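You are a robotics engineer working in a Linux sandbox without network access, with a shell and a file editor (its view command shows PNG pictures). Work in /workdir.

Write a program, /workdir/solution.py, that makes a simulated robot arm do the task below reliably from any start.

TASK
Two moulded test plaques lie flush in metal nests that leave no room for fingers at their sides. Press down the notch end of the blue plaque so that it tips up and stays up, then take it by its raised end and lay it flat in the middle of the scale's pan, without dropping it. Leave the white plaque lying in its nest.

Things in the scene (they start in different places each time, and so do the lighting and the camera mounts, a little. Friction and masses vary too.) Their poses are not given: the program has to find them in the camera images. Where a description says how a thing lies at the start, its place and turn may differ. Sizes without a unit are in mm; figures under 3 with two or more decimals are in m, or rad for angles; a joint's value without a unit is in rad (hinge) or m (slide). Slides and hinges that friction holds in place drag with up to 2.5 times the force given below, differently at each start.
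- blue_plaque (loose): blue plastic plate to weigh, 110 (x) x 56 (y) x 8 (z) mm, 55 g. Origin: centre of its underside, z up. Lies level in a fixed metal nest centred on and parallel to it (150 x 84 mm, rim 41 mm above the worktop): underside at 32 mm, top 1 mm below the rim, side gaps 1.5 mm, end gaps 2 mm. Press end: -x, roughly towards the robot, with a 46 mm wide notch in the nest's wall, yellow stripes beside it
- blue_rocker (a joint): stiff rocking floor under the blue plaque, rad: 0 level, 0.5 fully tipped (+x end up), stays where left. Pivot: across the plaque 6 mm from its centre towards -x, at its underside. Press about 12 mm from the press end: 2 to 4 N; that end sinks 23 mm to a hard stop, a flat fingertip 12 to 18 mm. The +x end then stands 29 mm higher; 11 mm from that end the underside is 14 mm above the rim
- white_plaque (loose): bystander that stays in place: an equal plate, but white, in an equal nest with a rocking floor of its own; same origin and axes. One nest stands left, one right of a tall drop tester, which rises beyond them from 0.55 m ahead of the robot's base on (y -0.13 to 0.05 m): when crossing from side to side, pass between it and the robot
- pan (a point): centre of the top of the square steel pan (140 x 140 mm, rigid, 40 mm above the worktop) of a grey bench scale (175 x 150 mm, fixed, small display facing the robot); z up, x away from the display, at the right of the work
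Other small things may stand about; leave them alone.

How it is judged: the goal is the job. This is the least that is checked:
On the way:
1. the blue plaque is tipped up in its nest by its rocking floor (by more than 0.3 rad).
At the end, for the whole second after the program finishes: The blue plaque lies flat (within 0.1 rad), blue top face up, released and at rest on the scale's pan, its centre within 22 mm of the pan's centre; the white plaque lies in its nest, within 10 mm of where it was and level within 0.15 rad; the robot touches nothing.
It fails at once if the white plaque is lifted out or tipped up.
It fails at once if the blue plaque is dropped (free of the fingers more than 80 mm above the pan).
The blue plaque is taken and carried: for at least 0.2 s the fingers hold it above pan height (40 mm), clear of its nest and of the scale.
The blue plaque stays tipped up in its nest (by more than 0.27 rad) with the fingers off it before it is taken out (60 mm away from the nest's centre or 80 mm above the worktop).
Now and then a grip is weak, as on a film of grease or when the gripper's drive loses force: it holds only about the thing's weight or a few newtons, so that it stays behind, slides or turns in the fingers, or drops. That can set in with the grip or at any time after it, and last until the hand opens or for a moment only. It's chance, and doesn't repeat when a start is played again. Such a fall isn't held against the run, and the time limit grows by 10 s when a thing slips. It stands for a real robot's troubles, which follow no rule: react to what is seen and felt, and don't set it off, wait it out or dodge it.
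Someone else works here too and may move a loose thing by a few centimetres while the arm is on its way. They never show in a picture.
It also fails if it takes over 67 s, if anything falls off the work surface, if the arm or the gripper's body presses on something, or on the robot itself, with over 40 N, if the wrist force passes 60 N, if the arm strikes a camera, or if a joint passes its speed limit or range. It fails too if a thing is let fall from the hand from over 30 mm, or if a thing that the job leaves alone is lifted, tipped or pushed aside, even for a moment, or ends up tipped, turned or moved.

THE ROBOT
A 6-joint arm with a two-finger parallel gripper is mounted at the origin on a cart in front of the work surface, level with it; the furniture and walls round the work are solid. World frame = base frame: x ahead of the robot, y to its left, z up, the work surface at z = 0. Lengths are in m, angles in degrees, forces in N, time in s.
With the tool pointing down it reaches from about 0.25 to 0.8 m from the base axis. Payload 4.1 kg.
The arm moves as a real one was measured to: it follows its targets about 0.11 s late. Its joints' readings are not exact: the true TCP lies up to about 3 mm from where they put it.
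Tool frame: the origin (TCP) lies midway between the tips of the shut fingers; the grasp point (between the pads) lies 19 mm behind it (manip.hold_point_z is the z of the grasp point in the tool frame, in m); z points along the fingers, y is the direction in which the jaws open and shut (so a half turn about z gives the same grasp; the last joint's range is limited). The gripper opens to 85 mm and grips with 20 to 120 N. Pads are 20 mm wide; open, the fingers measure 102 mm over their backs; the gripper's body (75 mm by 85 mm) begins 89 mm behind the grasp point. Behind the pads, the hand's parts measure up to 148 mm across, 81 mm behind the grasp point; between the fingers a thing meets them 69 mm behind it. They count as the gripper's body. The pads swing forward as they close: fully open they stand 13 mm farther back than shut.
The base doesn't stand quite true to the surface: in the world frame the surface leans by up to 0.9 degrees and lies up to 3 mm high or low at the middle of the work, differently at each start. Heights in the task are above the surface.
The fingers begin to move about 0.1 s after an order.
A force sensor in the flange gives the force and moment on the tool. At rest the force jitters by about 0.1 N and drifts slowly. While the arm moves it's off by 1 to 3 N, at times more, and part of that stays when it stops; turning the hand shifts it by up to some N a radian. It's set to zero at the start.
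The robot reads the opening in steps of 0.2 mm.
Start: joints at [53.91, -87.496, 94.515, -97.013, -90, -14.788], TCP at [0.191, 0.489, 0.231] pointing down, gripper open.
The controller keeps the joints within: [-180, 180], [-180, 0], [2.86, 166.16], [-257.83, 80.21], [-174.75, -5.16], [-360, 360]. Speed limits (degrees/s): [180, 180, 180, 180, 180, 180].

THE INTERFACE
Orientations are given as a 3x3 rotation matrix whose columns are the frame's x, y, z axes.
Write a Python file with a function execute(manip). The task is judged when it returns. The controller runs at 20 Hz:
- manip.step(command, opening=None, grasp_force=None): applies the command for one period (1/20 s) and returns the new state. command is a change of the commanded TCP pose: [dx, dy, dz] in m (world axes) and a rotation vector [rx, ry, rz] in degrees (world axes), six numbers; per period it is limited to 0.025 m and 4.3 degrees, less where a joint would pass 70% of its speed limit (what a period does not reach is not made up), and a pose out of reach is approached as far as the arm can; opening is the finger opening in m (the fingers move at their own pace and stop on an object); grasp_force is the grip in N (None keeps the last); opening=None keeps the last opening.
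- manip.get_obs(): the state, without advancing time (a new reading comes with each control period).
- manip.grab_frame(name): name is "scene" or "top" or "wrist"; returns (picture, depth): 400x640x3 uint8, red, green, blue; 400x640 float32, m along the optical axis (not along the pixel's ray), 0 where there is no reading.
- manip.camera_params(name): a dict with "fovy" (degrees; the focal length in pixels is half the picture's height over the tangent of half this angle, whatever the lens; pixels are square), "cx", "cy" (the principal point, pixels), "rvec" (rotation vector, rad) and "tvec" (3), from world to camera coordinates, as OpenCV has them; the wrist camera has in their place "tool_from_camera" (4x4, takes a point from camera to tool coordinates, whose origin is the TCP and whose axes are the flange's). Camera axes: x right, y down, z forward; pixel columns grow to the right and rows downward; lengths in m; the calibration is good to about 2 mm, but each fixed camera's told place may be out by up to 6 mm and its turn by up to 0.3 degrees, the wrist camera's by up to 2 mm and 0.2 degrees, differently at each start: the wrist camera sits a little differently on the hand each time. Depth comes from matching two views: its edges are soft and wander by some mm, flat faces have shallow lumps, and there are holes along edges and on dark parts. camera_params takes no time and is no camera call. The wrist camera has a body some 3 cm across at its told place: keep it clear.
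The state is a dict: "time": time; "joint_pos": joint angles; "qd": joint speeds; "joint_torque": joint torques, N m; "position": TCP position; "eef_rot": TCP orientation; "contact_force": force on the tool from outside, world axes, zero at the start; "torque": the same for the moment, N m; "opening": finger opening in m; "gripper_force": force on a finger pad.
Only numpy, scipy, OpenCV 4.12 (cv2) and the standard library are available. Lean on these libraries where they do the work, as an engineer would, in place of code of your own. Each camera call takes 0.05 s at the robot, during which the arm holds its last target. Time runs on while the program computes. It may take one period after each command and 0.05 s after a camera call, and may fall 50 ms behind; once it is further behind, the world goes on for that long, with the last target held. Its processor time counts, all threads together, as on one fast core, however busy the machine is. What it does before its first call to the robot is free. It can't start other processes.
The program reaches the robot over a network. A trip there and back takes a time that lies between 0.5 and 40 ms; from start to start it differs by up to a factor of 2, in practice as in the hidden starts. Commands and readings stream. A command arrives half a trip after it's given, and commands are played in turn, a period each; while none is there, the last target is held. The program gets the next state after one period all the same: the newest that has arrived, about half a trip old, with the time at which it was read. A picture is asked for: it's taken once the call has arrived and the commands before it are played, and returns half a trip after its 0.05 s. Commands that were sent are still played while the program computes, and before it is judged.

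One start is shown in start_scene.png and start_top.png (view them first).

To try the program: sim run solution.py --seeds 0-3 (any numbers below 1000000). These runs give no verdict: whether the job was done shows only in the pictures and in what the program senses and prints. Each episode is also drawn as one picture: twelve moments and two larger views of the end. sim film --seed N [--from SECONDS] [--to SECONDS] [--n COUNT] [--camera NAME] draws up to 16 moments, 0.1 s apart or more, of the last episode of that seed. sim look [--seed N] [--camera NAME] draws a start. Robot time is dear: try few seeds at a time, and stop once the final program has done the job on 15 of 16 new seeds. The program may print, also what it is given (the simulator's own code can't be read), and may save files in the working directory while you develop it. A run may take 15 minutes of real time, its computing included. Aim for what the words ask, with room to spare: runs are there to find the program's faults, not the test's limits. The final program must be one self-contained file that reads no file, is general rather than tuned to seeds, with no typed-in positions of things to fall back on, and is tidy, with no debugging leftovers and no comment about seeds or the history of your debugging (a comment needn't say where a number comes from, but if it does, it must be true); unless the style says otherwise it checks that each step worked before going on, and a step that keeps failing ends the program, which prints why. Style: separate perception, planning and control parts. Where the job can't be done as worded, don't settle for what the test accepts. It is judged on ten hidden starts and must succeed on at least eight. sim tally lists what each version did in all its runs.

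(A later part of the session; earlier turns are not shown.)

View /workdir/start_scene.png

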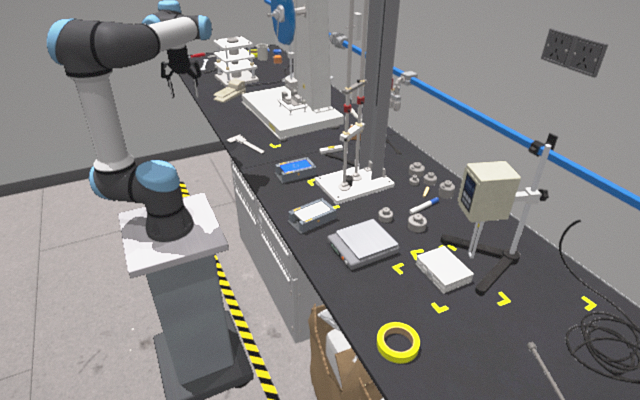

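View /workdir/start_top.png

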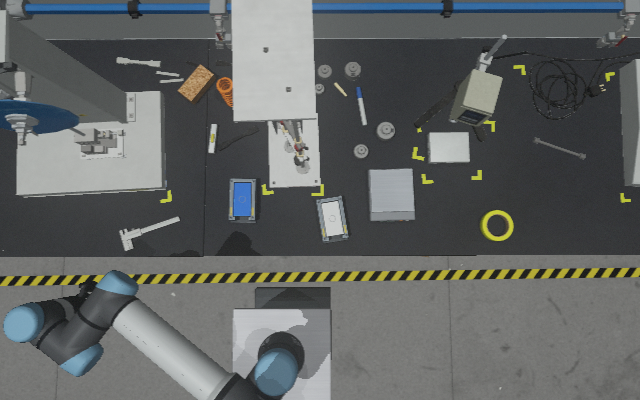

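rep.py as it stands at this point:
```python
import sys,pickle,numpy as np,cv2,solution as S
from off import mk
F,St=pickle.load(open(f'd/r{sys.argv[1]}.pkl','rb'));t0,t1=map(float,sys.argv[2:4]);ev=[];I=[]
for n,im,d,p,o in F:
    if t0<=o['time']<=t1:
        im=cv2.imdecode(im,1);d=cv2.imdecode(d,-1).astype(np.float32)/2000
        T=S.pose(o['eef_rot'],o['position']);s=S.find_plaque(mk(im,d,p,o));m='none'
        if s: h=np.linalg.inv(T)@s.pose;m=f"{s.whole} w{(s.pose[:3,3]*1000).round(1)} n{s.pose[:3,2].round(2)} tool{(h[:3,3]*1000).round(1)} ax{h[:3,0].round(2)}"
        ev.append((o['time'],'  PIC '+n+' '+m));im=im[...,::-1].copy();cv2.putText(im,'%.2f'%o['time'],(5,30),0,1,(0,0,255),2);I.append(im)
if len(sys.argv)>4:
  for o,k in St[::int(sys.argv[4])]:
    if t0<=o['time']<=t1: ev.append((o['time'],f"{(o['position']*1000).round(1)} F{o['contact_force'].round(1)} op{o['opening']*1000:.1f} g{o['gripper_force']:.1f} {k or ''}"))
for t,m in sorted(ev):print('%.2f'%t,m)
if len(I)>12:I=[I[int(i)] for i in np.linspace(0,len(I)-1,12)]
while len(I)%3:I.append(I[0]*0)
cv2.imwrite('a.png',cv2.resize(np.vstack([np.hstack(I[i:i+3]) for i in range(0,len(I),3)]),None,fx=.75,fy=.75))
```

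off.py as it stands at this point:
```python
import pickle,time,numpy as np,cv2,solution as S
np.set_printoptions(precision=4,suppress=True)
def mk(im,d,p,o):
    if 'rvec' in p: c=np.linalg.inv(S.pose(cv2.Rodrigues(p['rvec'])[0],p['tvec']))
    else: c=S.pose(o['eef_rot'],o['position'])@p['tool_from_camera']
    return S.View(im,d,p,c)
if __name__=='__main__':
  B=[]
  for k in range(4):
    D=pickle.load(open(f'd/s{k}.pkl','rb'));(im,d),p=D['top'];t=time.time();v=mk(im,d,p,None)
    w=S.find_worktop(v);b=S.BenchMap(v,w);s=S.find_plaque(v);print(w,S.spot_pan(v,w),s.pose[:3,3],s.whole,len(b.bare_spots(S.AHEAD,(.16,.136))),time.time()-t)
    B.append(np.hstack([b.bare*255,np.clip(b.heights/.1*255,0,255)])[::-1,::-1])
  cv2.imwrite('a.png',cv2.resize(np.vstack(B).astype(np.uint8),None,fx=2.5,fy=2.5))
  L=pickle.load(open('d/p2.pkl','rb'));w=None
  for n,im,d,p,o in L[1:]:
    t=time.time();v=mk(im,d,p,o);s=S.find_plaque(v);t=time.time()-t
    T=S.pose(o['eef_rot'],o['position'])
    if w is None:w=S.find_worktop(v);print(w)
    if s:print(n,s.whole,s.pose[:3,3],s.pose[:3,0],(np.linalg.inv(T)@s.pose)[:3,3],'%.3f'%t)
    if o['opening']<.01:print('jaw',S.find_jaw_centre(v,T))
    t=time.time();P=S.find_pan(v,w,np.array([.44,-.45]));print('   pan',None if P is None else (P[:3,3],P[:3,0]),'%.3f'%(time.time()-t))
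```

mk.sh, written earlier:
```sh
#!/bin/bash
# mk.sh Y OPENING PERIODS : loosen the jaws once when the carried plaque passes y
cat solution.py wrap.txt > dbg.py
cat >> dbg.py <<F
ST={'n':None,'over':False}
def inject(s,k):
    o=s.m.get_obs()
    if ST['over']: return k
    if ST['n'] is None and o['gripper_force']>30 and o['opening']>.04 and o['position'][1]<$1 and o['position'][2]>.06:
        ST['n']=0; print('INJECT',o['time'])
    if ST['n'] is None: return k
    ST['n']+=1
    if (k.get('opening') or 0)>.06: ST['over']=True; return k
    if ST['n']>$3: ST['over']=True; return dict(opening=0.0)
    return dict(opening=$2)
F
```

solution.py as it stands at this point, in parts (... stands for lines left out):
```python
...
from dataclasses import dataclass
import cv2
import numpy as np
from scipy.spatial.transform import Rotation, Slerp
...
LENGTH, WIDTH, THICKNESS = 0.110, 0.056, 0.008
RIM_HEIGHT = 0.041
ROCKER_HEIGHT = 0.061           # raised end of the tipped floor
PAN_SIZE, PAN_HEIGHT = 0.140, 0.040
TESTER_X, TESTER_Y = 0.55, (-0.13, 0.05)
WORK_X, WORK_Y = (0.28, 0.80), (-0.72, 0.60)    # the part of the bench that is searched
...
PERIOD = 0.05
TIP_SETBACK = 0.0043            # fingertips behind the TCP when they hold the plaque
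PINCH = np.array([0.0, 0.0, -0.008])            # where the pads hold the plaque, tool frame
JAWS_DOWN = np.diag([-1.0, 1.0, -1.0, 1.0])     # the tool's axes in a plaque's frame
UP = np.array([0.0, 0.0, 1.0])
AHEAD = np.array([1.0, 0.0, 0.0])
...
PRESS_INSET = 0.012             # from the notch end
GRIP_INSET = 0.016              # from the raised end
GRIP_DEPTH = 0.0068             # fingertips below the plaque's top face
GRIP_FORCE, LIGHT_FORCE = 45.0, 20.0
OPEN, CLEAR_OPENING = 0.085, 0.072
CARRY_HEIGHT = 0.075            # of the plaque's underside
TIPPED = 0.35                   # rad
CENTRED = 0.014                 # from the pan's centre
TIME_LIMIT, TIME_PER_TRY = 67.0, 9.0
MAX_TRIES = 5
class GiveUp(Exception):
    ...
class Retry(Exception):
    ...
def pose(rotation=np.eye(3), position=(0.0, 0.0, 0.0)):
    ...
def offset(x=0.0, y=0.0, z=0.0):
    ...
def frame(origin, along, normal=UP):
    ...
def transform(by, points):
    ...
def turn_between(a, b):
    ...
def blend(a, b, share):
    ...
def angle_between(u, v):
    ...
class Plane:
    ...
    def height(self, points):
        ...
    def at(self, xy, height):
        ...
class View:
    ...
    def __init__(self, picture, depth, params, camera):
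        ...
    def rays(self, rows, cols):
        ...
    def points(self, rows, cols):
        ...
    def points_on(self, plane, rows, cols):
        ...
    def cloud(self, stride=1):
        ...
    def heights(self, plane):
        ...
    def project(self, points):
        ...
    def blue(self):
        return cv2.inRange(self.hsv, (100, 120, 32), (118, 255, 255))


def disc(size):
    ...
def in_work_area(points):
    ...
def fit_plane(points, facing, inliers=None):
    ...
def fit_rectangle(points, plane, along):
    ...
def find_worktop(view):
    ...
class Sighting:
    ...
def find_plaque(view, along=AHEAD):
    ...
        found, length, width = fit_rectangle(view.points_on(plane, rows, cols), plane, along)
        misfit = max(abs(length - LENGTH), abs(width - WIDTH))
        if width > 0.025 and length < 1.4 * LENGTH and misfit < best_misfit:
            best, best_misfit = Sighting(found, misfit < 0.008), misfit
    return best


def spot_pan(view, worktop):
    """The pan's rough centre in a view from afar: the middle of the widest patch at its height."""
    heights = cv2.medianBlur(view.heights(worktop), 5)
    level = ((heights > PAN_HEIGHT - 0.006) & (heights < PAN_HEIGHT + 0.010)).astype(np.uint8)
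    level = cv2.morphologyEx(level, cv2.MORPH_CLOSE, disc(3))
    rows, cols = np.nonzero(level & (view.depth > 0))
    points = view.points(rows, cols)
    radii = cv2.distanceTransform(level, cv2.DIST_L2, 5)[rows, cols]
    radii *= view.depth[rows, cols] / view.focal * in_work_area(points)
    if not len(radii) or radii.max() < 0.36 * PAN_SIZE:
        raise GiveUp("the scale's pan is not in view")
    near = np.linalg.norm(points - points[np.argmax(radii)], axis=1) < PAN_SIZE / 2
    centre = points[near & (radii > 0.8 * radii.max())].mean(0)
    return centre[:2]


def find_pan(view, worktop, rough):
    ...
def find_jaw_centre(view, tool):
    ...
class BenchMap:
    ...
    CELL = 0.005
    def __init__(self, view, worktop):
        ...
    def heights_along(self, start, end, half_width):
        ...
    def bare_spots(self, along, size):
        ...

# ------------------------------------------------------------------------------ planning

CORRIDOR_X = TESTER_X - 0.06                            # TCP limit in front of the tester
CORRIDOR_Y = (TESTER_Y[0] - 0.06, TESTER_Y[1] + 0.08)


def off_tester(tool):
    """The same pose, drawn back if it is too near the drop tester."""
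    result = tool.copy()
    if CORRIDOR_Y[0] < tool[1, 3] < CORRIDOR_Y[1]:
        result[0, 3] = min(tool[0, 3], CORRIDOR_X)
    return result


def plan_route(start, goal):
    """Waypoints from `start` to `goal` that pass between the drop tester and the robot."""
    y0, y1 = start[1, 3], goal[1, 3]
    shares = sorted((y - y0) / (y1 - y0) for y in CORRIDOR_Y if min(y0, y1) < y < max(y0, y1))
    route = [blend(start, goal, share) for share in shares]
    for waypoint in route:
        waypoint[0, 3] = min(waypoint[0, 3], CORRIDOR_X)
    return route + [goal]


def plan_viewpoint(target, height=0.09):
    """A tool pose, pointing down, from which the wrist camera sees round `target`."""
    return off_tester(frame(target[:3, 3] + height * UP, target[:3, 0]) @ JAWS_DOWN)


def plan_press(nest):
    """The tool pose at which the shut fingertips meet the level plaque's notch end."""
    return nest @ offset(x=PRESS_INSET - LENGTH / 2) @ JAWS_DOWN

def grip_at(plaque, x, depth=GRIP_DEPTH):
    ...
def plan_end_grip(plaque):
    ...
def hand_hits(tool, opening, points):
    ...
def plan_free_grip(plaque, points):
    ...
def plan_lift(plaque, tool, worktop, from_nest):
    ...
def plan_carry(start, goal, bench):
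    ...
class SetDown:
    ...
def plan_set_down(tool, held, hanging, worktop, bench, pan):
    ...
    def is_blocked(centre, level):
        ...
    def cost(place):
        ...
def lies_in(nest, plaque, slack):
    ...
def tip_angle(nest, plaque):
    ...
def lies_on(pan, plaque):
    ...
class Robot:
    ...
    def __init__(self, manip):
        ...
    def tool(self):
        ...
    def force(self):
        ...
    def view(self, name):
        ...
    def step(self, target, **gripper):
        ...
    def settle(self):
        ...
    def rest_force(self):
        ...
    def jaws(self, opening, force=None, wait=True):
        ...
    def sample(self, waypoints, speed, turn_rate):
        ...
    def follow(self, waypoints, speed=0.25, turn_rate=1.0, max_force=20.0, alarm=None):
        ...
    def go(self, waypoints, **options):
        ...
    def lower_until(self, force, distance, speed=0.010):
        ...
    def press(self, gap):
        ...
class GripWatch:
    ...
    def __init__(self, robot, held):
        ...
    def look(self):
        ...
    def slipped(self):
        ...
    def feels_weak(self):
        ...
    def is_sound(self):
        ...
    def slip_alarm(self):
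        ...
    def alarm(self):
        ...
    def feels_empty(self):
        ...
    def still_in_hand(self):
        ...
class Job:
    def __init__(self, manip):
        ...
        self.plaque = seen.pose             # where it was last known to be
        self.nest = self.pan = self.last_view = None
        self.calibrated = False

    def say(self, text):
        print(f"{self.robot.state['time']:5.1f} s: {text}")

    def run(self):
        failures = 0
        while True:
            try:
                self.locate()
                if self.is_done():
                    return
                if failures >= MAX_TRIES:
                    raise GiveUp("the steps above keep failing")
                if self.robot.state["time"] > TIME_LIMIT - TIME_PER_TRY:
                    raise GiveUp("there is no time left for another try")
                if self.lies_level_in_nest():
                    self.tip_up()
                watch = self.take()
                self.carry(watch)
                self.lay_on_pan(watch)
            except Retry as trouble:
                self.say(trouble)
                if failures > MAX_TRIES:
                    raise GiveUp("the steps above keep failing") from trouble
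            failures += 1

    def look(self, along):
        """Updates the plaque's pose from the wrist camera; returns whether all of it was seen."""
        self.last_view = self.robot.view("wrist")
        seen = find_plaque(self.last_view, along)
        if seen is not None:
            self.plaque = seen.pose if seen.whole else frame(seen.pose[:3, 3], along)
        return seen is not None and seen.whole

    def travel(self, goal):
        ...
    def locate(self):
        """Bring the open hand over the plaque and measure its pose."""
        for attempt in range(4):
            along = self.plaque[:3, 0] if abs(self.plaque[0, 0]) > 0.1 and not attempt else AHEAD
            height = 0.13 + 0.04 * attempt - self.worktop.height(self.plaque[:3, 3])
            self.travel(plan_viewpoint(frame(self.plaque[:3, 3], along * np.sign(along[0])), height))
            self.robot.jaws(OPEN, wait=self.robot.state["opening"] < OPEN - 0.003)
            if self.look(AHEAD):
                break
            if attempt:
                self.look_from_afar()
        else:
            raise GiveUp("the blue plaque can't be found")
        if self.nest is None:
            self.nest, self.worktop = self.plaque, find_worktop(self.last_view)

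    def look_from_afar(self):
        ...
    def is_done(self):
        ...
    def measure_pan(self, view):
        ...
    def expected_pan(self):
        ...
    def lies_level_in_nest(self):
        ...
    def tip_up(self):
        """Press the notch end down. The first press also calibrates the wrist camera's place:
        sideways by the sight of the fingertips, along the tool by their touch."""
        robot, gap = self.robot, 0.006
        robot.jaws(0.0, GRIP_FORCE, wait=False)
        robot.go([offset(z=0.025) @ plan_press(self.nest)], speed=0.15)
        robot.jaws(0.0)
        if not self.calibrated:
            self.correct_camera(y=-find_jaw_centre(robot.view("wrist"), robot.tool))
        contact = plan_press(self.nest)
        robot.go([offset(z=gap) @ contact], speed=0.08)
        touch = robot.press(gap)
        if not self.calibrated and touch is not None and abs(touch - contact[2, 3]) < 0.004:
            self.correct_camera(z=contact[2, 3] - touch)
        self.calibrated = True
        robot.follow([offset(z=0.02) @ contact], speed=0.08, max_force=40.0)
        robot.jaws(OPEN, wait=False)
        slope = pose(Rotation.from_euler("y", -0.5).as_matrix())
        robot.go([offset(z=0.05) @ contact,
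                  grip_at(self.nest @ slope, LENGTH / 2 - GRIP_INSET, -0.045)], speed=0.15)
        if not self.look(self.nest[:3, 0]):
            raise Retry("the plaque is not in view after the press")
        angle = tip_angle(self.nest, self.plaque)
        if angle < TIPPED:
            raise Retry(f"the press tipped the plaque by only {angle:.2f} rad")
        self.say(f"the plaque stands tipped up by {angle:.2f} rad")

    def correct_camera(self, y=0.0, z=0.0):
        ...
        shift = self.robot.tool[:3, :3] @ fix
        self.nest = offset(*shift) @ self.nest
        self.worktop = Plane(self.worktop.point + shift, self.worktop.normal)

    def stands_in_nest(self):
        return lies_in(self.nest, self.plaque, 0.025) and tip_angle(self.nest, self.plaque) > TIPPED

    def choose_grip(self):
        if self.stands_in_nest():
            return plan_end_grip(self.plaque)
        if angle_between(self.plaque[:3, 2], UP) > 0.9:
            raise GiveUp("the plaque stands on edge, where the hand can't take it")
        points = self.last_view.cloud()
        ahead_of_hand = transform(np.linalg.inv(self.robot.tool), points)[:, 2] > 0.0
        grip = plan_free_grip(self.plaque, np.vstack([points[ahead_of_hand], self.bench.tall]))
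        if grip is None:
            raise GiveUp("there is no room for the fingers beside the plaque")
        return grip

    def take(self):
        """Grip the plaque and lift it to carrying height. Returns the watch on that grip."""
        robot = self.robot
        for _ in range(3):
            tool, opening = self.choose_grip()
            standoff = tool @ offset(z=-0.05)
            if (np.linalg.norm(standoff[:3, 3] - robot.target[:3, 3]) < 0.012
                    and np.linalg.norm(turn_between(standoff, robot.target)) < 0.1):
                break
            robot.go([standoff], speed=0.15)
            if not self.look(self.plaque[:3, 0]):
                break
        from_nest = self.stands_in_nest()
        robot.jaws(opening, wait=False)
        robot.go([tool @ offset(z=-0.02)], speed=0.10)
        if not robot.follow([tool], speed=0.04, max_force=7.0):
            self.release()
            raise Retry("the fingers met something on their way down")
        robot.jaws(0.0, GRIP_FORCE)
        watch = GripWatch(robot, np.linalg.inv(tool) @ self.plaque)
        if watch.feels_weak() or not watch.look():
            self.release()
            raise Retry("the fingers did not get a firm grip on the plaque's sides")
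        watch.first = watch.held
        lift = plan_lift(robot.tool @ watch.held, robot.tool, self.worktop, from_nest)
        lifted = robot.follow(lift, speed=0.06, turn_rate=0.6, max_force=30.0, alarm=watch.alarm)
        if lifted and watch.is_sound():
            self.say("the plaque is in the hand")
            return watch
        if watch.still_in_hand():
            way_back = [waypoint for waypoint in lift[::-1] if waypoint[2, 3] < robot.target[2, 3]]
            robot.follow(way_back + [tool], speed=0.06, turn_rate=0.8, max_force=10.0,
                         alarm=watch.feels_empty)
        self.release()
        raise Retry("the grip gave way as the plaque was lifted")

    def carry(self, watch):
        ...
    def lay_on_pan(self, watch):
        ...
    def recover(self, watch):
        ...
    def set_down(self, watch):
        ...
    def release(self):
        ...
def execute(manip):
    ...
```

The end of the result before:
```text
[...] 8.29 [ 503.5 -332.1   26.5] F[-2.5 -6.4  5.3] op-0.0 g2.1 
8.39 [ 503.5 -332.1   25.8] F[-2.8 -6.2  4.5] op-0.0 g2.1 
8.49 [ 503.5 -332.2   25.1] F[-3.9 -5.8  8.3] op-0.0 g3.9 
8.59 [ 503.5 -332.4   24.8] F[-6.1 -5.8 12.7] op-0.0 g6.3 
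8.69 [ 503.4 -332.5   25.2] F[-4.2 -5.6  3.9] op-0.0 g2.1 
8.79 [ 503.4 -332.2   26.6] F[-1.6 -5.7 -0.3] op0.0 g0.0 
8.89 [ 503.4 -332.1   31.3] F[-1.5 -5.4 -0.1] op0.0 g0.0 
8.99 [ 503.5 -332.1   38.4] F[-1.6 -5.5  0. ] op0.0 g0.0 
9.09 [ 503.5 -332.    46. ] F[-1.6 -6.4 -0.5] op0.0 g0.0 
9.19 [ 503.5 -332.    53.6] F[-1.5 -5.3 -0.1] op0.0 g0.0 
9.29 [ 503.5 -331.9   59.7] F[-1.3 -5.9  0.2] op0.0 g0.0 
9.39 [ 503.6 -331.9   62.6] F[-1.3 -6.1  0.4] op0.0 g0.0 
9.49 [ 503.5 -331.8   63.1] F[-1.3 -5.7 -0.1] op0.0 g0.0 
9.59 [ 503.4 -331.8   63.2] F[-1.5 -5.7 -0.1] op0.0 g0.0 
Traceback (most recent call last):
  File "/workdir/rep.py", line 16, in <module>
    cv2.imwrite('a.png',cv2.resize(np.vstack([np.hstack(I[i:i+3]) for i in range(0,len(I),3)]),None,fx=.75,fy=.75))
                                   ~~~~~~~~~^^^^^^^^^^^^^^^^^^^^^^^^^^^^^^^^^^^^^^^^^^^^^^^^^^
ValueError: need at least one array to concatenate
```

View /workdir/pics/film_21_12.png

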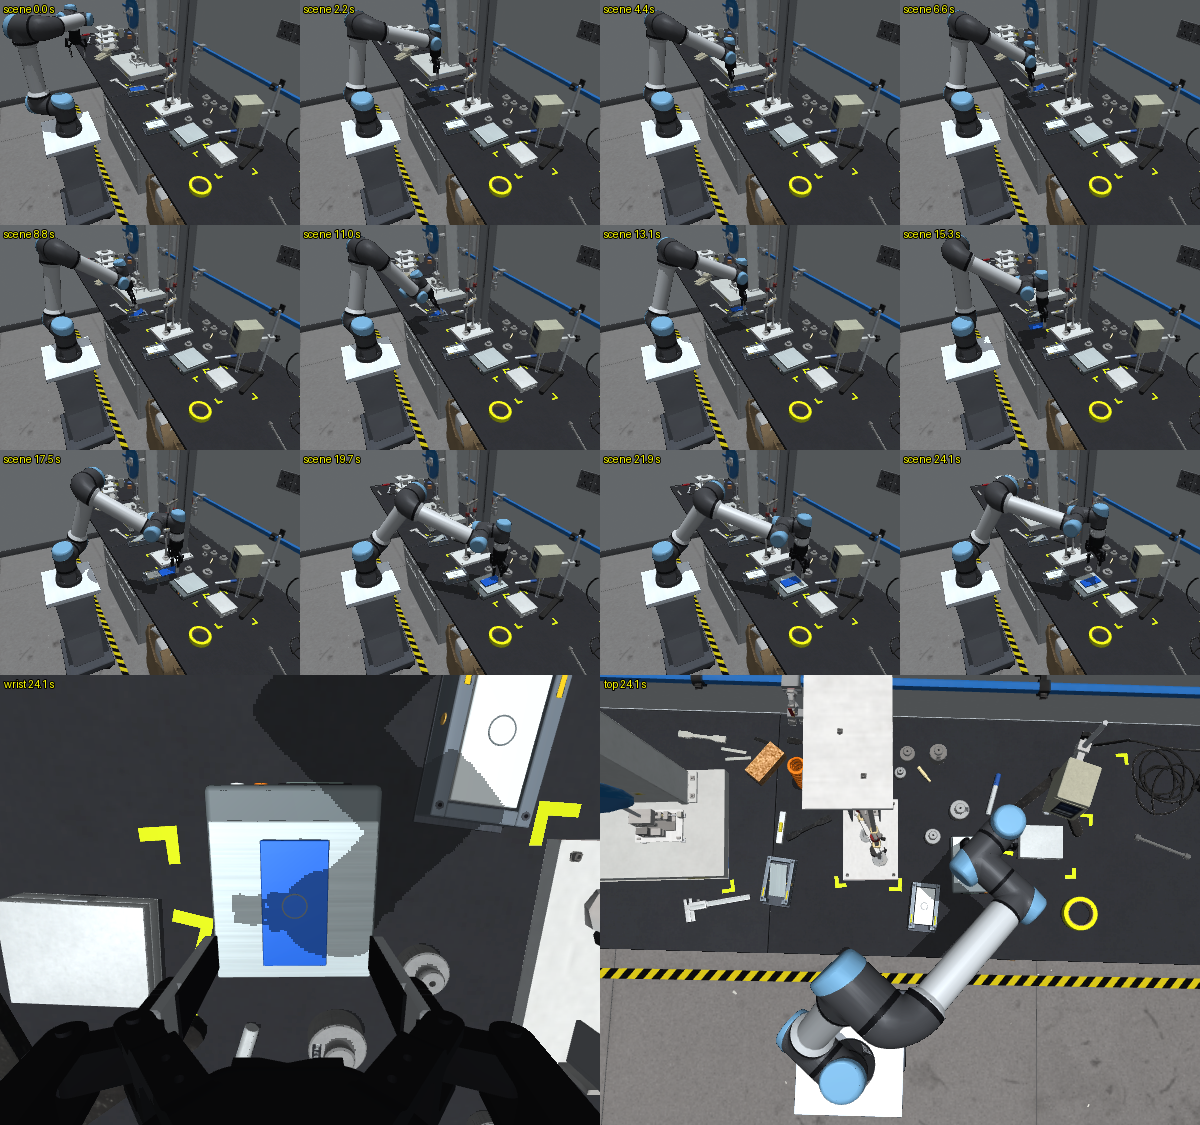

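```bash
cd /workdir; python3 - <<'E'
s=open('solution.py').read()
def rep(a,b):
    global s
    assert s.count(a)==1,a
    s=s.replace(a,b)
rep('''            tool, opening = self.choose_grip()
''','''            from_nest = self.stands_in_nest()
            tool, opening = plan_end_grip(self.plaque) if from_nest else self.find_room_to_grip()
''')
rep('''        from_nest = self.stands_in_nest()
        robot.jaws''','''        robot.jaws''')
rep('''    def choose_grip(self):
        if self.stands_in_nest():
            return plan_end_grip(self.plaque)
''','''    def find_room_to_grip(self):
''')
open('solution.py','w').write(s)
E
./mk.sh -0.265 0.0575 5; sim run dbg.py --seeds 0; ./mk.sh -0.345 0.0575 5; sim run dbg.py --seeds 2
python3 - <<'E'
import glob,pickle,cv2,numpy as np
for f in glob.glob('d/r*.pkl'):
    F,_=pickle.load(open(f,'rb'));r=[]
    for n,im,d,p,o in F[4:-3]:
        if o['gripper_force']>30:
            h=cv2.cvtColor(cv2.imdecode(im,1),cv2.COLOR_RGB2HSV)[110:145,295:340].reshape(-1,3);r.append(h)
    print(f,np.percentile(np.vstack(r),[.5,99.5],axis=0).tolist())
E
```

```text
seed 0: ran (18.65 s, 0.36 s of it while the program computed)
  peaks (forces smoothed over 0.04 s; joint_speed as a share of its limit): {'wrist_N': 14.96, 'joint_speed': 0.45}
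  printed:
     10.1 s: the plaque stands tipped up by 0.50 rad
     14.0 s: the plaque is in the hand
    INJECT 14.35
     16.3 s: the plaque fell from the fingers
    stopped: there is no room for the fingers beside the plaque
    fix [ 0. -1.  0.] nest [ 0.486 -0.234  0.044] pan None rough [ 0.45  -0.469]
    d/r16020.pkl
seed 0 drawn, picture: /workdir/pics/film_22_0.png
1 run
seed 2: ran (19.14 s, 0.28 s of it while the program computed)
  peaks (forces smoothed over 0.04 s; joint_speed as a share of its limit): {'wrist_N': 15.63, 'joint_speed': 0.43}
  printed:
     10.2 s: the plaque stands tipped up by 0.50 rad
     14.1 s: the plaque is in the hand
    INJECT 14.975
     16.9 s: the plaque fell from the fingers
    stopped: there is no room for the fingers beside the plaque
    fix [ 0.  -0.6  0.6] nest [ 0.515 -0.243  0.04 ] pan None rough [ 0.512 -0.442]
    d/r47101.pkl
seed 2 drawn, picture: /workdir/pics/film_23_2.png
1 run
d/r66927.pkl [[107.0, 163.0, 113.0], [111.0, 210.12999999999738, 213.0]]
d/r46123.pkl [[105.0, 163.0, 177.0], [109.0, 188.75500000000102, 255.0]]
d/r47101.pkl [[107.0, 164.0, 163.495], [109.0, 188.0, 209.0]]
d/r18408.pkl [[106.0, 158.0, 142.0], [109.0, 199.0, 248.0]]
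d/r58279.pkl [[107.0, 158.0, 114.0], [110.0, 204.0, 204.0]]
d/r43054.pkl [[106.0, 143.0, 125.0], [110.0, 196.0, 231.0]]
d/r16020.pkl [[107.0, 168.87, 119.0], [110.0, 217.0, 211.0]]
d/r2302.pkl [[105.0, 143.0, 140.0], [108.0, 197.0, 252.0]]
d/r11420.pkl [[106.0, 175.0, 124.0], [109.0, 204.0, 195.0]]
d/r53193.pkl [[105.0, 140.0, 156.0], [110.0, 193.0, 221.0]]
d/r63479.pkl [[106.0, 140.0, 99.0], [109.0, 197.0, 221.0]]
```

View /workdir/pics/film_22_0.png

View /workdir/pics/film_23_2.png

```bash
cd /workdir; python3 rep.py 16020 15 20; python3 rep.py 47101 15 20
```

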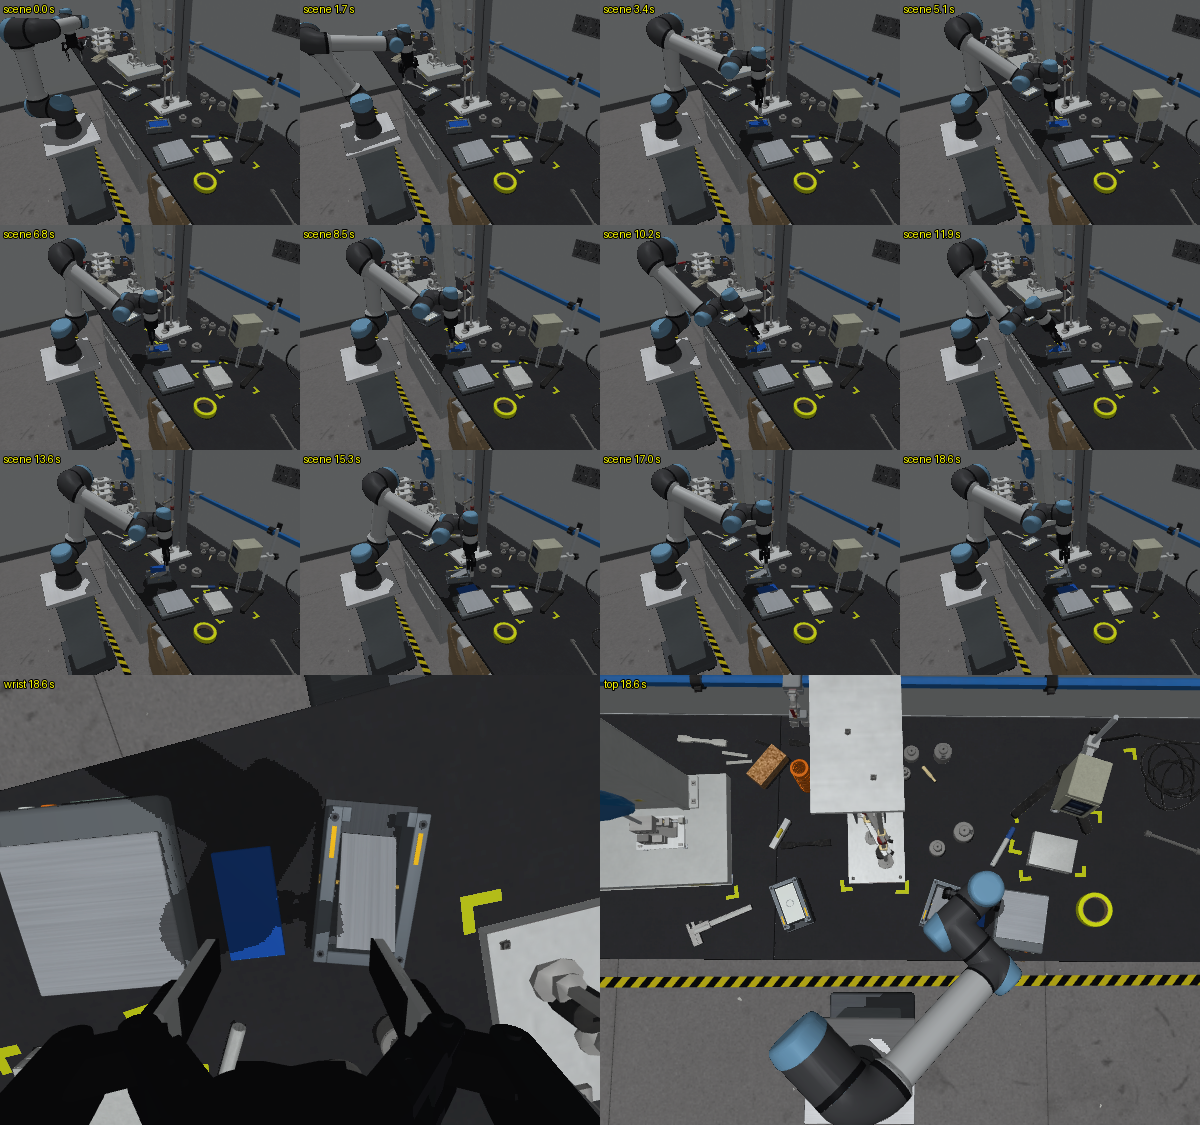

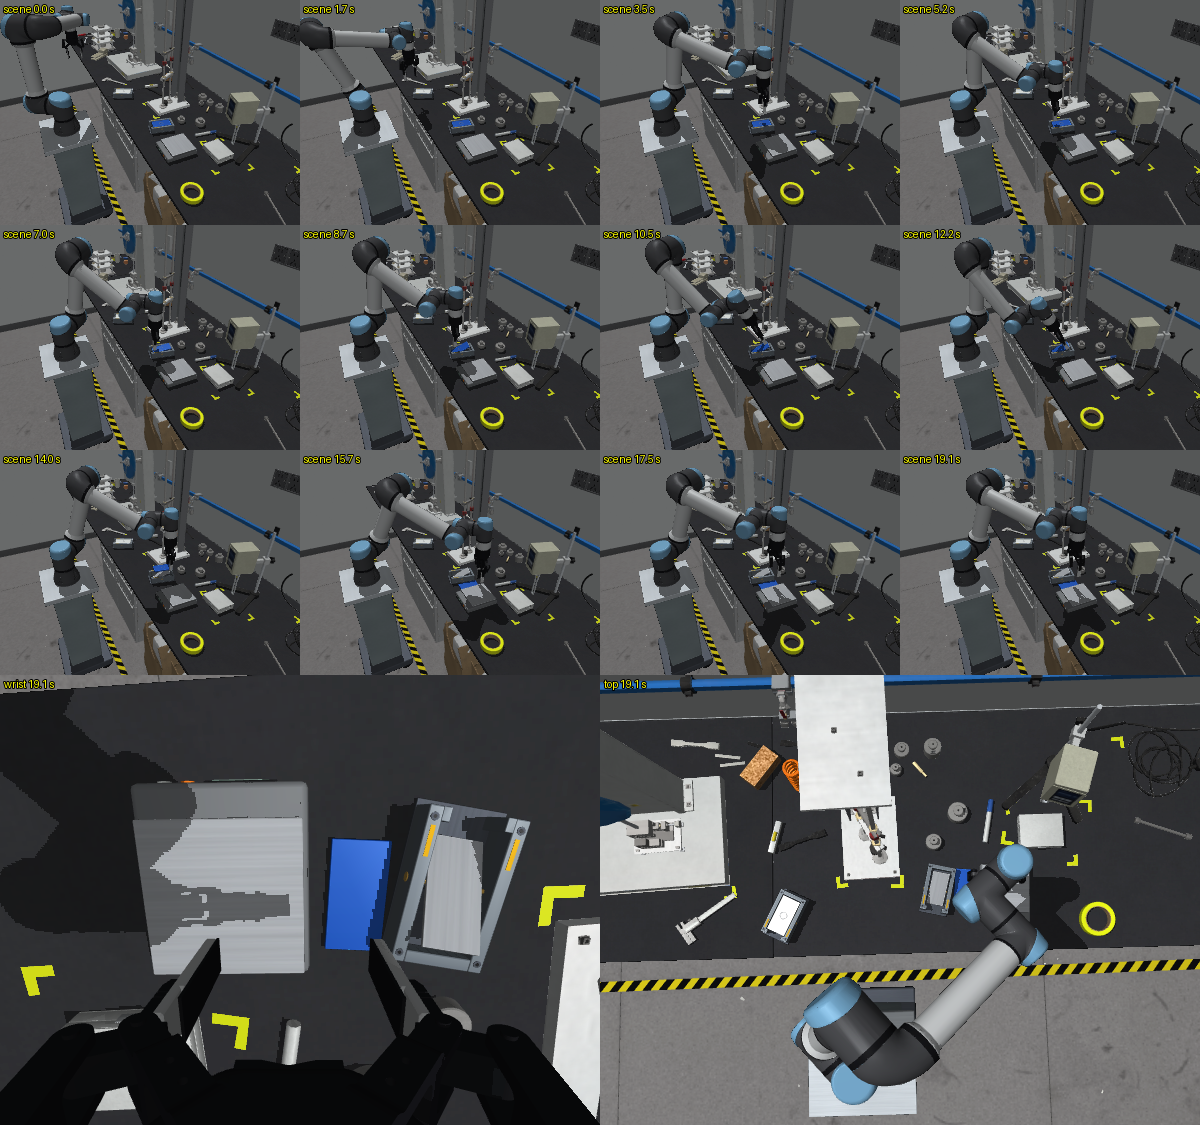

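```text
17.06   PIC wrist True w[ 481.8 -343.8   11.6] n[-0. -0.  1.] tool[-12.3 -45.3 122.3] ax[-0.99  0.13 -0.  ]
15.08   PIC wrist True w[ 515.7 -362.7   82.5] n[-0.02 -0.01  1.  ] tool[ 39.2   1.  -10.6] ax[-1.  0. -0.]
15.48   PIC wrist True w[ 522.3 -323.3    8.8] n[-0.    0.01  1.  ] tool[36.7 57.9 63.6] ax[-1.   -0.03  0.01]
15.53   PIC wrist True w[ 522.4 -323.1    8. ] n[-0.01 -0.01  1.  ] tool[36.6 58.1 64.4] ax[-1.   -0.04  0.01]
17.64   PIC wrist True w[ 522.1 -323.7    8.1] n[-0.01 -0.01  1.  ] tool[ -2.8  58.1 120.8] ax[-1.   -0.04 -0.01]
```

```bash
cd /workdir; cat > ring.py <<'E'
import glob,pickle,cv2,numpy as np,solution as S
from off import mk
def score(v,P):
    r,a=np.meshgrid(np.arange(.006,.0161,.0005),np.linspace(0,2*np.pi,48,endpoint=False),indexing='ij')
    px=v.project(S.transform(P,np.stack([r*np.cos(a),r*np.sin(a),0*r],-1))).astype(np.float32)
    s=cv2.remap(v.hsv[...,1].astype(np.float32),px,None,cv2.INTER_LINEAR)
    return np.median(np.median(s,0)-s.min(0)), r[np.argmin(s.mean(1)),0]
for f in glob.glob('d/r*.pkl'):
    F,_=pickle.load(open(f,'rb'));out=[]
    for n,im,d,p,o in F:
        if n!='wrist' or o['gripper_force']>1 or o['opening']<.03: continue
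        v=mk(cv2.imdecode(im,1),cv2.imdecode(d,-1).astype(np.float32)/2000,p,o);s=S.find_plaque(v)
        if s and s.whole: out.append('%.0f(%.1f)'%tuple(np.array(score(v,s.pose))*[1,1000]))
    print(f,out)
n,im,d,p,o=[x for x in F if x[4]['gripper_force']>30][3];v=mk(cv2.imdecode(im,1),cv2.imdecode(d,-1).astype(np.float32)/2000,p,o)
x,y,z=S.transform(np.linalg.inv(S.pose(o['eef_rot'],o['position'])),v.cloud()).T
for z0 in np.arange(-.015,-.08,-.005):
    m=(z<z0)&(z>z0-.005)&(abs(x)<.03)&(abs(y)<.1)
    if m.sum()>5:print('%.0f'%(z0*1000),np.percentile(abs(y[m]),[90,99]).round(4),np.percentile(x[m],99).round(4))
E
python3 ring.py
```

```text
d/r66927.pkl ['61(10.5)', '83(10.5)', '52(10.0)']
d/r46123.pkl ['53(10.5)', '71(10.5)', '51(10.5)']
d/r47101.pkl ['60(10.5)', '82(10.5)', '2(15.0)', '2(16.0)', '1(15.0)']
d/r18408.pkl ['47(10.5)', '64(10.5)', '48(10.0)']
d/r58279.pkl ['53(10.5)', '72(10.5)', '46(10.0)']
d/r43054.pkl ['47(10.5)', '66(10.5)', '50(10.5)']
d/r16020.pkl ['59(10.5)', '77(10.5)', '88(10.5)', '1(9.5)', '2(16.0)']
d/r2302.pkl ['63(10.0)', '78(10.5)', '63(10.5)', '80(10.5)', '61(10.5)']
d/r11420.pkl ['63(10.5)', '86(10.5)', '62(10.0)']
d/r53193.pkl ['58(10.0)', '70(10.5)', '53(10.5)', '73(10.5)', '32(10.5)']
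d/r63479.pkl ['71(10.5)', '84(10.5)', '64(10.5)']
-15 [0.0317 0.0353] 0.0104
-20 [0.0318 0.036 ] 0.0105
-25 [0.0317 0.0362] 0.0103
-30 [0.0327 0.0447] 0.0106
-35 [0.0334 0.0521] 0.0107
-40 [0.0322 0.0437] 0.0106
-45 [0.0361 0.0501] 0.0107
-50 [0.0371 0.0473] 0.0106
-55 [0.0381 0.0503] 0.0107
-60 [0.0375 0.0592] 0.0105
-65 [0.0372 0.0736] 0.0106
-70 [0.038  0.0753] 0.0107
-75 [0.0497 0.0694] 0.0117
```

```bash
cd /workdir; python3 - <<'E'
s=open('solution.py').read()
def rep(a,b):
    global s
    assert s.count(a)==1,a
    s=s.replace(a,b)
rep("(100, 120, 32)","(100, 110, 32)")
rep('''def spot_pan(''','''def shows_top_face(view, plaque):
    """Only the top face bears a grey ring round its middle, which pales the blue."""
    radii, angles = np.meshgrid(np.linspace(0.006, 0.016, 21), np.linspace(0, 2 * np.pi, 48))
    spokes = np.stack([radii * np.cos(angles), radii * np.sin(angles), 0 * radii], -1)
    pixels = view.project(transform(plaque, spokes)).astype(np.float32)
    saturation = cv2.remap(view.hsv, pixels, None, cv2.INTER_LINEAR)[..., 1]
    return np.median(np.median(saturation, axis=1) - saturation.min(axis=1)) > 10


def spot_pan(''')
rep('''            raise GiveUp("the blue plaque can't be found")
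''','''            raise GiveUp("the blue plaque can't be found")
        if not shows_top_face(self.last_view, self.plaque):
            raise GiveUp("the plaque lies upside down, and this program can't turn it over")
''')
rep('''def plan_viewpoint(target, height=0.09):
    """A tool pose, pointing down, from which the wrist camera sees round `target`."""
    return off_tester(frame(target[:3, 3] + height * UP, target[:3, 0]) @ JAWS_DOWN)
''','''def plan_viewpoint(plaque, height, worktop):
    """A tool pose, pointing down, from which the wrist camera sees the plaque."""
    along = plaque[:3, 0] * np.sign(plaque[0, 0]) if abs(plaque[0, 0]) > 0.1 else AHEAD
    tool = frame(worktop.at(plaque[:3, 3], height), along) @ JAWS_DOWN
    if CORRIDOR_Y[0] < tool[1, 3] < CORRIDOR_Y[1]:
        tool[0, 3] = min(tool[0, 3], CORRIDOR_X)
    return tool
''')
a=s.index('def off_tester');b=s.index('def plan_route');s=s[:a]+s[b:]
rep('''            along = self.plaque[:3, 0] if abs(self.plaque[0, 0]) > 0.1 and not attempt else AHEAD
            height = 0.13 + 0.04 * attempt - self.worktop.height(self.plaque[:3, 3])
            self.travel(plan_viewpoint(frame(self.plaque[:3, 3], along * np.sign(along[0])), height))
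''','''            self.travel(plan_viewpoint(self.plaque, 0.13 + 0.03 * attempt, self.worktop))
''')
a=s.index('    def run(self)');b=s.index('    def look(self, along)')
s=s[:a]+'''    def run(self):
        """Look where the plaque is and go on from there, until it is seen to lie on the pan."""
        for tries_left in range(MAX_TRIES, -1, -1):
            try:
                self.locate()
                if self.is_done():
                    return
                if not tries_left:
                    break
                if self.robot.state["time"] > TIME_LIMIT - TIME_PER_TRY:
                    raise GiveUp("there is no time left for another try")
                if self.lies_level_in_nest():
                    self.tip_up()
                watch = self.take()
                self.carry(watch)
                self.lay_on_pan(watch)
            except Retry as trouble:
                self.say(trouble)
        raise GiveUp(f"the job is still not done after {MAX_TRIES} tries")

'''+s[b:]
open('solution.py','w').write(s)
E
awk 'length>100{print FILENAME": "FNR}' solution.py; python3 -m pyflakes solution.py; sed -n '/^class GripWatch/,$p' solution.py
python3 - <<'E'
import pickle,cv2,numpy as np,solution as S
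from off import mk
for r in (47101,16020,53193):
    F,_=pickle.load(open(f'/workdir/d/r{r}.pkl','rb'));out=[]
    for n,im,d,p,o in F:
        if n!='wrist' or o['gripper_force']>1 or o['opening']<.03: continue
        v=mk(cv2.imdecode(im,1),cv2.imdecode(d,-1).astype(np.float32)/2000,p,o);s=S.find_plaque(v)
        if s and s.whole: out.append(bool(S.shows_top_face(v,s.pose)))
    print(out)
E
```

```text
class GripWatch:
    """Tells when the held plaque has slid, turned or gone, by feel and by sight."""

    def __init__(self, robot, held):
        self.robot, self.first, self.held = robot, held, held
        self.periods = 0

    def look(self):
        """Updates `held`, the plaque's pose in the tool frame; returns whether it is in view."""
        view = self.robot.view("wrist")
        seen = find_plaque(view, self.robot.tool[:3, :3] @ self.held[:3, 0])
        if seen is None or not seen.whole:
            return False
        self.held = np.linalg.inv(self.robot.tool) @ seen.pose
        return True

    def slipped(self):
        if not self.look():
            return True
        moved = self.held @ np.linalg.inv(self.first)
        return (np.linalg.norm(turn_between(self.first, self.held)) > 0.15
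                or np.linalg.norm(transform(moved, PINCH) - PINCH) > 0.004)

    def feels_weak(self):
        state = self.robot.state
        return state["gripper_force"] < GRIP_FORCE / 2 or abs(state["opening"] - WIDTH) > 0.009

    def is_sound(self):
        return not (self.slipped() or self.feels_weak())

    def slip_alarm(self):
        """To be called each period of a move; it takes a picture in every fourth."""
        self.periods += 1
        return self.feels_empty() or (self.periods % 4 == 0 and self.slipped())

    def alarm(self):
        return self.feels_weak() or self.slip_alarm()

    def feels_empty(self):
        return self.robot.state["opening"] < WIDTH - 0.012

    def still_in_hand(self):
        if self.feels_empty():
            return False
        if not self.look():
            return True
        x, _, z = transform(np.linalg.inv(self.held), PINCH)
        return abs(x) < LENGTH / 2 + 0.015 and abs(z + THICKNESS / 2) < 0.018


# ------------------------------------------------------------------------------- the job

class Job:
    def __init__(self, manip):
        self.robot = Robot(manip)
        view = self.robot.view("top")
        self.worktop = find_worktop(view)
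        self.bench = BenchMap(view, self.worktop)
        self.rough_pan = spot_pan(view, self.worktop)
        seen = find_plaque(view)
        if seen is None:
            raise GiveUp("the blue plaque is not in view")
        self.plaque = seen.pose             # where it was last known to be
        self.nest = self.pan = self.last_view = None
        self.calibrated = False

    def say(self, text):
        print(f"{self.robot.state['time']:5.1f} s: {text}")

    def run(self):
        """Look where the plaque is and go on from there, until it is seen to lie on the pan."""
        for tries_left in range(MAX_TRIES, -1, -1):
            try:
                self.locate()
                if self.is_done():
                    return
                if not tries_left:
                    break
                if self.robot.state["time"] > TIME_LIMIT - TIME_PER_TRY:
                    raise GiveUp("there is no time left for another try")
                if self.lies_level_in_nest():
                    self.tip_up()
                watch = self.take()
                self.carry(watch)
                self.lay_on_pan(watch)
            except Retry as trouble:
                self.say(trouble)
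        raise GiveUp(f"the job is still not done after {MAX_TRIES} tries")

    def look(self, along):
        """Updates the plaque's pose from the wrist camera; returns whether all of it was seen."""
        self.last_view = self.robot.view("wrist")
        seen = find_plaque(self.last_view, along)
        if seen is not None:
            self.plaque = seen.pose if seen.whole else frame(seen.pose[:3, 3], along)
        return seen is not None and seen.whole

    def travel(self, goal):
        """Take the empty hand to `goal`, rising first if it is low."""
        here = self.robot.target
        start = offset(z=max(0.0, 0.10 - here[2, 3])) @ here
        self.robot.go([start] + plan_route(start, goal), speed=0.28)

    def locate(self):
        """Bring the open hand over the plaque and measure its pose."""
        for attempt in range(4):
            self.travel(plan_viewpoint(self.plaque, 0.13 + 0.03 * attempt, self.worktop))
            self.robot.jaws(OPEN, wait=self.robot.state["opening"] < OPEN - 0.003)
            if self.look(AHEAD):
                break
            if attempt:
                self.look_from_afar()
        else:
            raise GiveUp("the blue plaque can't be found")
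        if not shows_top_face(self.last_view, self.plaque):
            raise GiveUp("the plaque lies upside down, and this program can't turn it over")
        if self.nest is None:
            self.nest, self.worktop = self.plaque, find_worktop(self.last_view)

    def look_from_afar(self):
        for name in ("top", "scene"):
            seen = find_plaque(self.robot.view(name))
            if seen is not None:
                self.plaque = frame(seen.pose[:3, 3], AHEAD)
                return

    def is_done(self):
        if np.linalg.norm(self.plaque[:2, 3] - self.rough_pan) > PAN_SIZE / 2:
            return False
        self.measure_pan(self.last_view)
        if not lies_on(self.pan, self.plaque):
            self.say("the plaque is not yet flat in the middle of the pan")
            return False
        miss = np.linalg.norm((self.plaque - self.pan)[:2, 3])
        self.say(f"done: the plaque lies flat on the pan, {1000 * miss:.0f} mm from its centre")
        return True

    def measure_pan(self, view):
        found = find_pan(view, self.worktop, self.rough_pan)
        if found is not None:
            self.pan = found
        elif self.pan is None:
            self.say("no close view of the pan: going by the top camera")
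            self.pan = self.expected_pan()

    def expected_pan(self):
        if self.pan is not None:
            return self.pan
        return frame(self.worktop.at(self.rough_pan, PAN_HEIGHT), AHEAD, self.worktop.normal)

    def lies_level_in_nest(self):
        sunk = (np.linalg.inv(self.nest) @ self.plaque)[2, 3] < 0.005
        return (sunk and lies_in(self.nest, self.plaque, 0.006)
                and tip_angle(self.nest, self.plaque) < TIPPED)

    def tip_up(self):
        """Press the notch end down. The first press also calibrates the wrist camera's place:
        sideways by the sight of the fingertips, along the tool by their touch."""
        robot, gap = self.robot, 0.006
        robot.jaws(0.0, GRIP_FORCE, wait=False)
        robot.go([offset(z=0.025) @ plan_press(self.nest)], speed=0.15)
        robot.jaws(0.0)
        if not self.calibrated:
            self.correct_camera(y=-find_jaw_centre(robot.view("wrist"), robot.tool))
        contact = plan_press(self.nest)
        robot.go([offset(z=gap) @ contact], speed=0.08)
        touch = robot.press(gap)
        if not self.calibrated and touch is not None and abs(touch - contact[2, 3]) < 0.004:
            self.correct_camera(z=contact[2, 3] - touch)
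        self.calibrated = True
        robot.follow([offset(z=0.02) @ contact], speed=0.08, max_force=40.0)
        robot.jaws(OPEN, wait=False)
        slope = pose(Rotation.from_euler("y", -0.5).as_matrix())
        robot.go([offset(z=0.05) @ contact,
                  grip_at(self.nest @ slope, LENGTH / 2 - GRIP_INSET, -0.045)], speed=0.15)
        if not self.look(self.nest[:3, 0]):
            raise Retry("the plaque is not in view after the press")
        angle = tip_angle(self.nest, self.plaque)
        if angle < TIPPED:
            raise Retry(f"the press tipped the plaque by only {angle:.2f} rad")
        self.say(f"the plaque stands tipped up by {angle:.2f} rad")

    def correct_camera(self, y=0.0, z=0.0):
        fix = np.array([0.0, y, z])
        self.robot.camera_fix += fix
        shift = self.robot.tool[:3, :3] @ fix
        self.nest = offset(*shift) @ self.nest
        self.worktop = Plane(self.worktop.point + shift, self.worktop.normal)

    def stands_in_nest(self):
        return lies_in(self.nest, self.plaque, 0.025) and tip_angle(self.nest, self.plaque) > TIPPED

    def find_room_to_grip(self):
        if angle_between(self.plaque[:3, 2], UP) > 0.9:
            raise GiveUp("the plaque stands on edge, where the hand can't take it")
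        points = self.last_view.cloud()
        ahead_of_hand = transform(np.linalg.inv(self.robot.tool), points)[:, 2] > 0.0
        grip = plan_free_grip(self.plaque, np.vstack([points[ahead_of_hand], self.bench.tall]))
        if grip is None:
            raise GiveUp("there is no room for the fingers beside the plaque")
        return grip

    def take(self):
        """Grip the plaque and lift it to carrying height. Returns the watch on that grip."""
        robot = self.robot
        for _ in range(3):
            from_nest = self.stands_in_nest()
            tool, opening = plan_end_grip(self.plaque) if from_nest else self.find_room_to_grip()
            standoff = tool @ offset(z=-0.05)
            if (np.linalg.norm(standoff[:3, 3] - robot.target[:3, 3]) < 0.012
                    and np.linalg.norm(turn_between(standoff, robot.target)) < 0.1):
                break
            robot.go([standoff], speed=0.15)
            if not self.look(self.plaque[:3, 0]):
                break
        robot.jaws(opening, wait=False)
        robot.go([tool @ offset(z=-0.02)], speed=0.10)
        if not robot.follow([tool], speed=0.04, max_force=7.0):
            self.release()
            raise Retry("the fingers met something on their way down")
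        robot.jaws(0.0, GRIP_FORCE)
        watch = GripWatch(robot, np.linalg.inv(tool) @ self.plaque)
        if watch.feels_weak() or not watch.look():
            self.release()
            raise Retry("the fingers did not get a firm grip on the plaque's sides")
        watch.first = watch.held
        lift = plan_lift(robot.tool @ watch.held, robot.tool, self.worktop, from_nest)
        lifted = robot.follow(lift, speed=0.06, turn_rate=0.6, max_force=30.0, alarm=watch.alarm)
        if lifted and watch.is_sound():
            self.say("the plaque is in the hand")
            return watch
        if watch.still_in_hand():
            way_back = [waypoint for waypoint in lift[::-1] if waypoint[2, 3] < robot.target[2, 3]]
            robot.follow(way_back + [tool], speed=0.06, turn_rate=0.8, max_force=10.0,
                         alarm=watch.feels_empty)
        self.release()
        raise Retry("the grip gave way as the plaque was lifted")

    def carry(self, watch):
        """Bring the plaque over the pan, and measure the pan and the grip from there."""
        robot = self.robot
        over_pan = self.expected_pan() @ offset(z=CARRY_HEIGHT - PAN_HEIGHT + THICKNESS)
        for _ in range(3):
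            route = plan_carry(robot.target, over_pan @ np.linalg.inv(watch.held), self.bench)
            arrived = robot.follow(route, speed=0.18, turn_rate=0.7, max_force=12.0,
                                   alarm=watch.alarm)
            if arrived:
                self.measure_pan(robot.view("wrist"))
            if not watch.is_sound():
                break
            if arrived:
                return
            self.say("stopped on the way, but the grip is sound")
        self.recover(watch)

    def lay_on_pan(self, watch):
        robot = self.robot
        final = self.pan @ offset(z=THICKNESS) @ np.linalg.inv(watch.held)
        self.plaque = self.pan @ offset(z=THICKNESS)
        robot.follow([offset(z=0.02) @ final, offset(z=0.005) @ final], speed=0.06, max_force=12.0)
        if not robot.lower_until(5.0, robot.target[2, 3] - final[2, 3] + 0.008):
            raise GiveUp("the pan was not felt where it was seen; the plaque is still held")
        self.release()

    def recover(self, watch):
        """After trouble on the way: lay the plaque down if it is still held, for a new grip."""
        held = watch.still_in_hand()
        if held:
            self.say("the grip has given way: laying the plaque down")
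            held = self.set_down(watch)
        below = self.robot.target @ offset(x=watch.first[0, 3])
        self.plaque = frame(self.worktop.at(below[:3, 3], PAN_HEIGHT / 2), -below[:3, 0])
        self.release()
        raise Retry("the plaque has been laid down" if held else "the plaque fell from the fingers")

    def set_down(self, watch):
        """Returns whether the plaque stayed in the fingers until it was down."""
        robot, pan = self.robot, self.expected_pan()[:3, 3]
        for hanging in (watch.slipped(), True):
            plan = plan_set_down(robot.target, watch.held, hanging, self.worktop, self.bench, pan)
            if robot.follow(plan.approach, speed=0.12,
                            alarm=watch.feels_empty if hanging else watch.slip_alarm):
                break
            if not watch.still_in_hand():
                return False
        else:
            raise GiveUp("the way to lay the plaque down is blocked; it is still held")
        if plan.on_pan:
            self.measure_pan(robot.view("wrist"))
            plan.arc = [offset(*(self.pan[:3, 3] - pan)) @ tool for tool in plan.arc]
        robot.jaws(0.0, LIGHT_FORCE, wait=False)
        robot.follow(plan.arc, speed=0.08, alarm=watch.feels_empty)
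        if watch.feels_empty():
            return False
        robot.lower_until(6.0, 0.014)
        return True

    def release(self):
        """Open the hand and draw it back."""
        robot = self.robot
        robot.jaws(CLEAR_OPENING)
        robot.follow([robot.target @ offset(z=-0.03)], speed=0.10, max_force=30.0)
        robot.jaws(OPEN, wait=False)


def execute(manip):
    try:
        Job(manip).run()
    except GiveUp as reason:
        print(f"stopped: {reason}")
[True, True, False, False, False]
[True, True, True, False, False]
[True, True, True, True, True]
```

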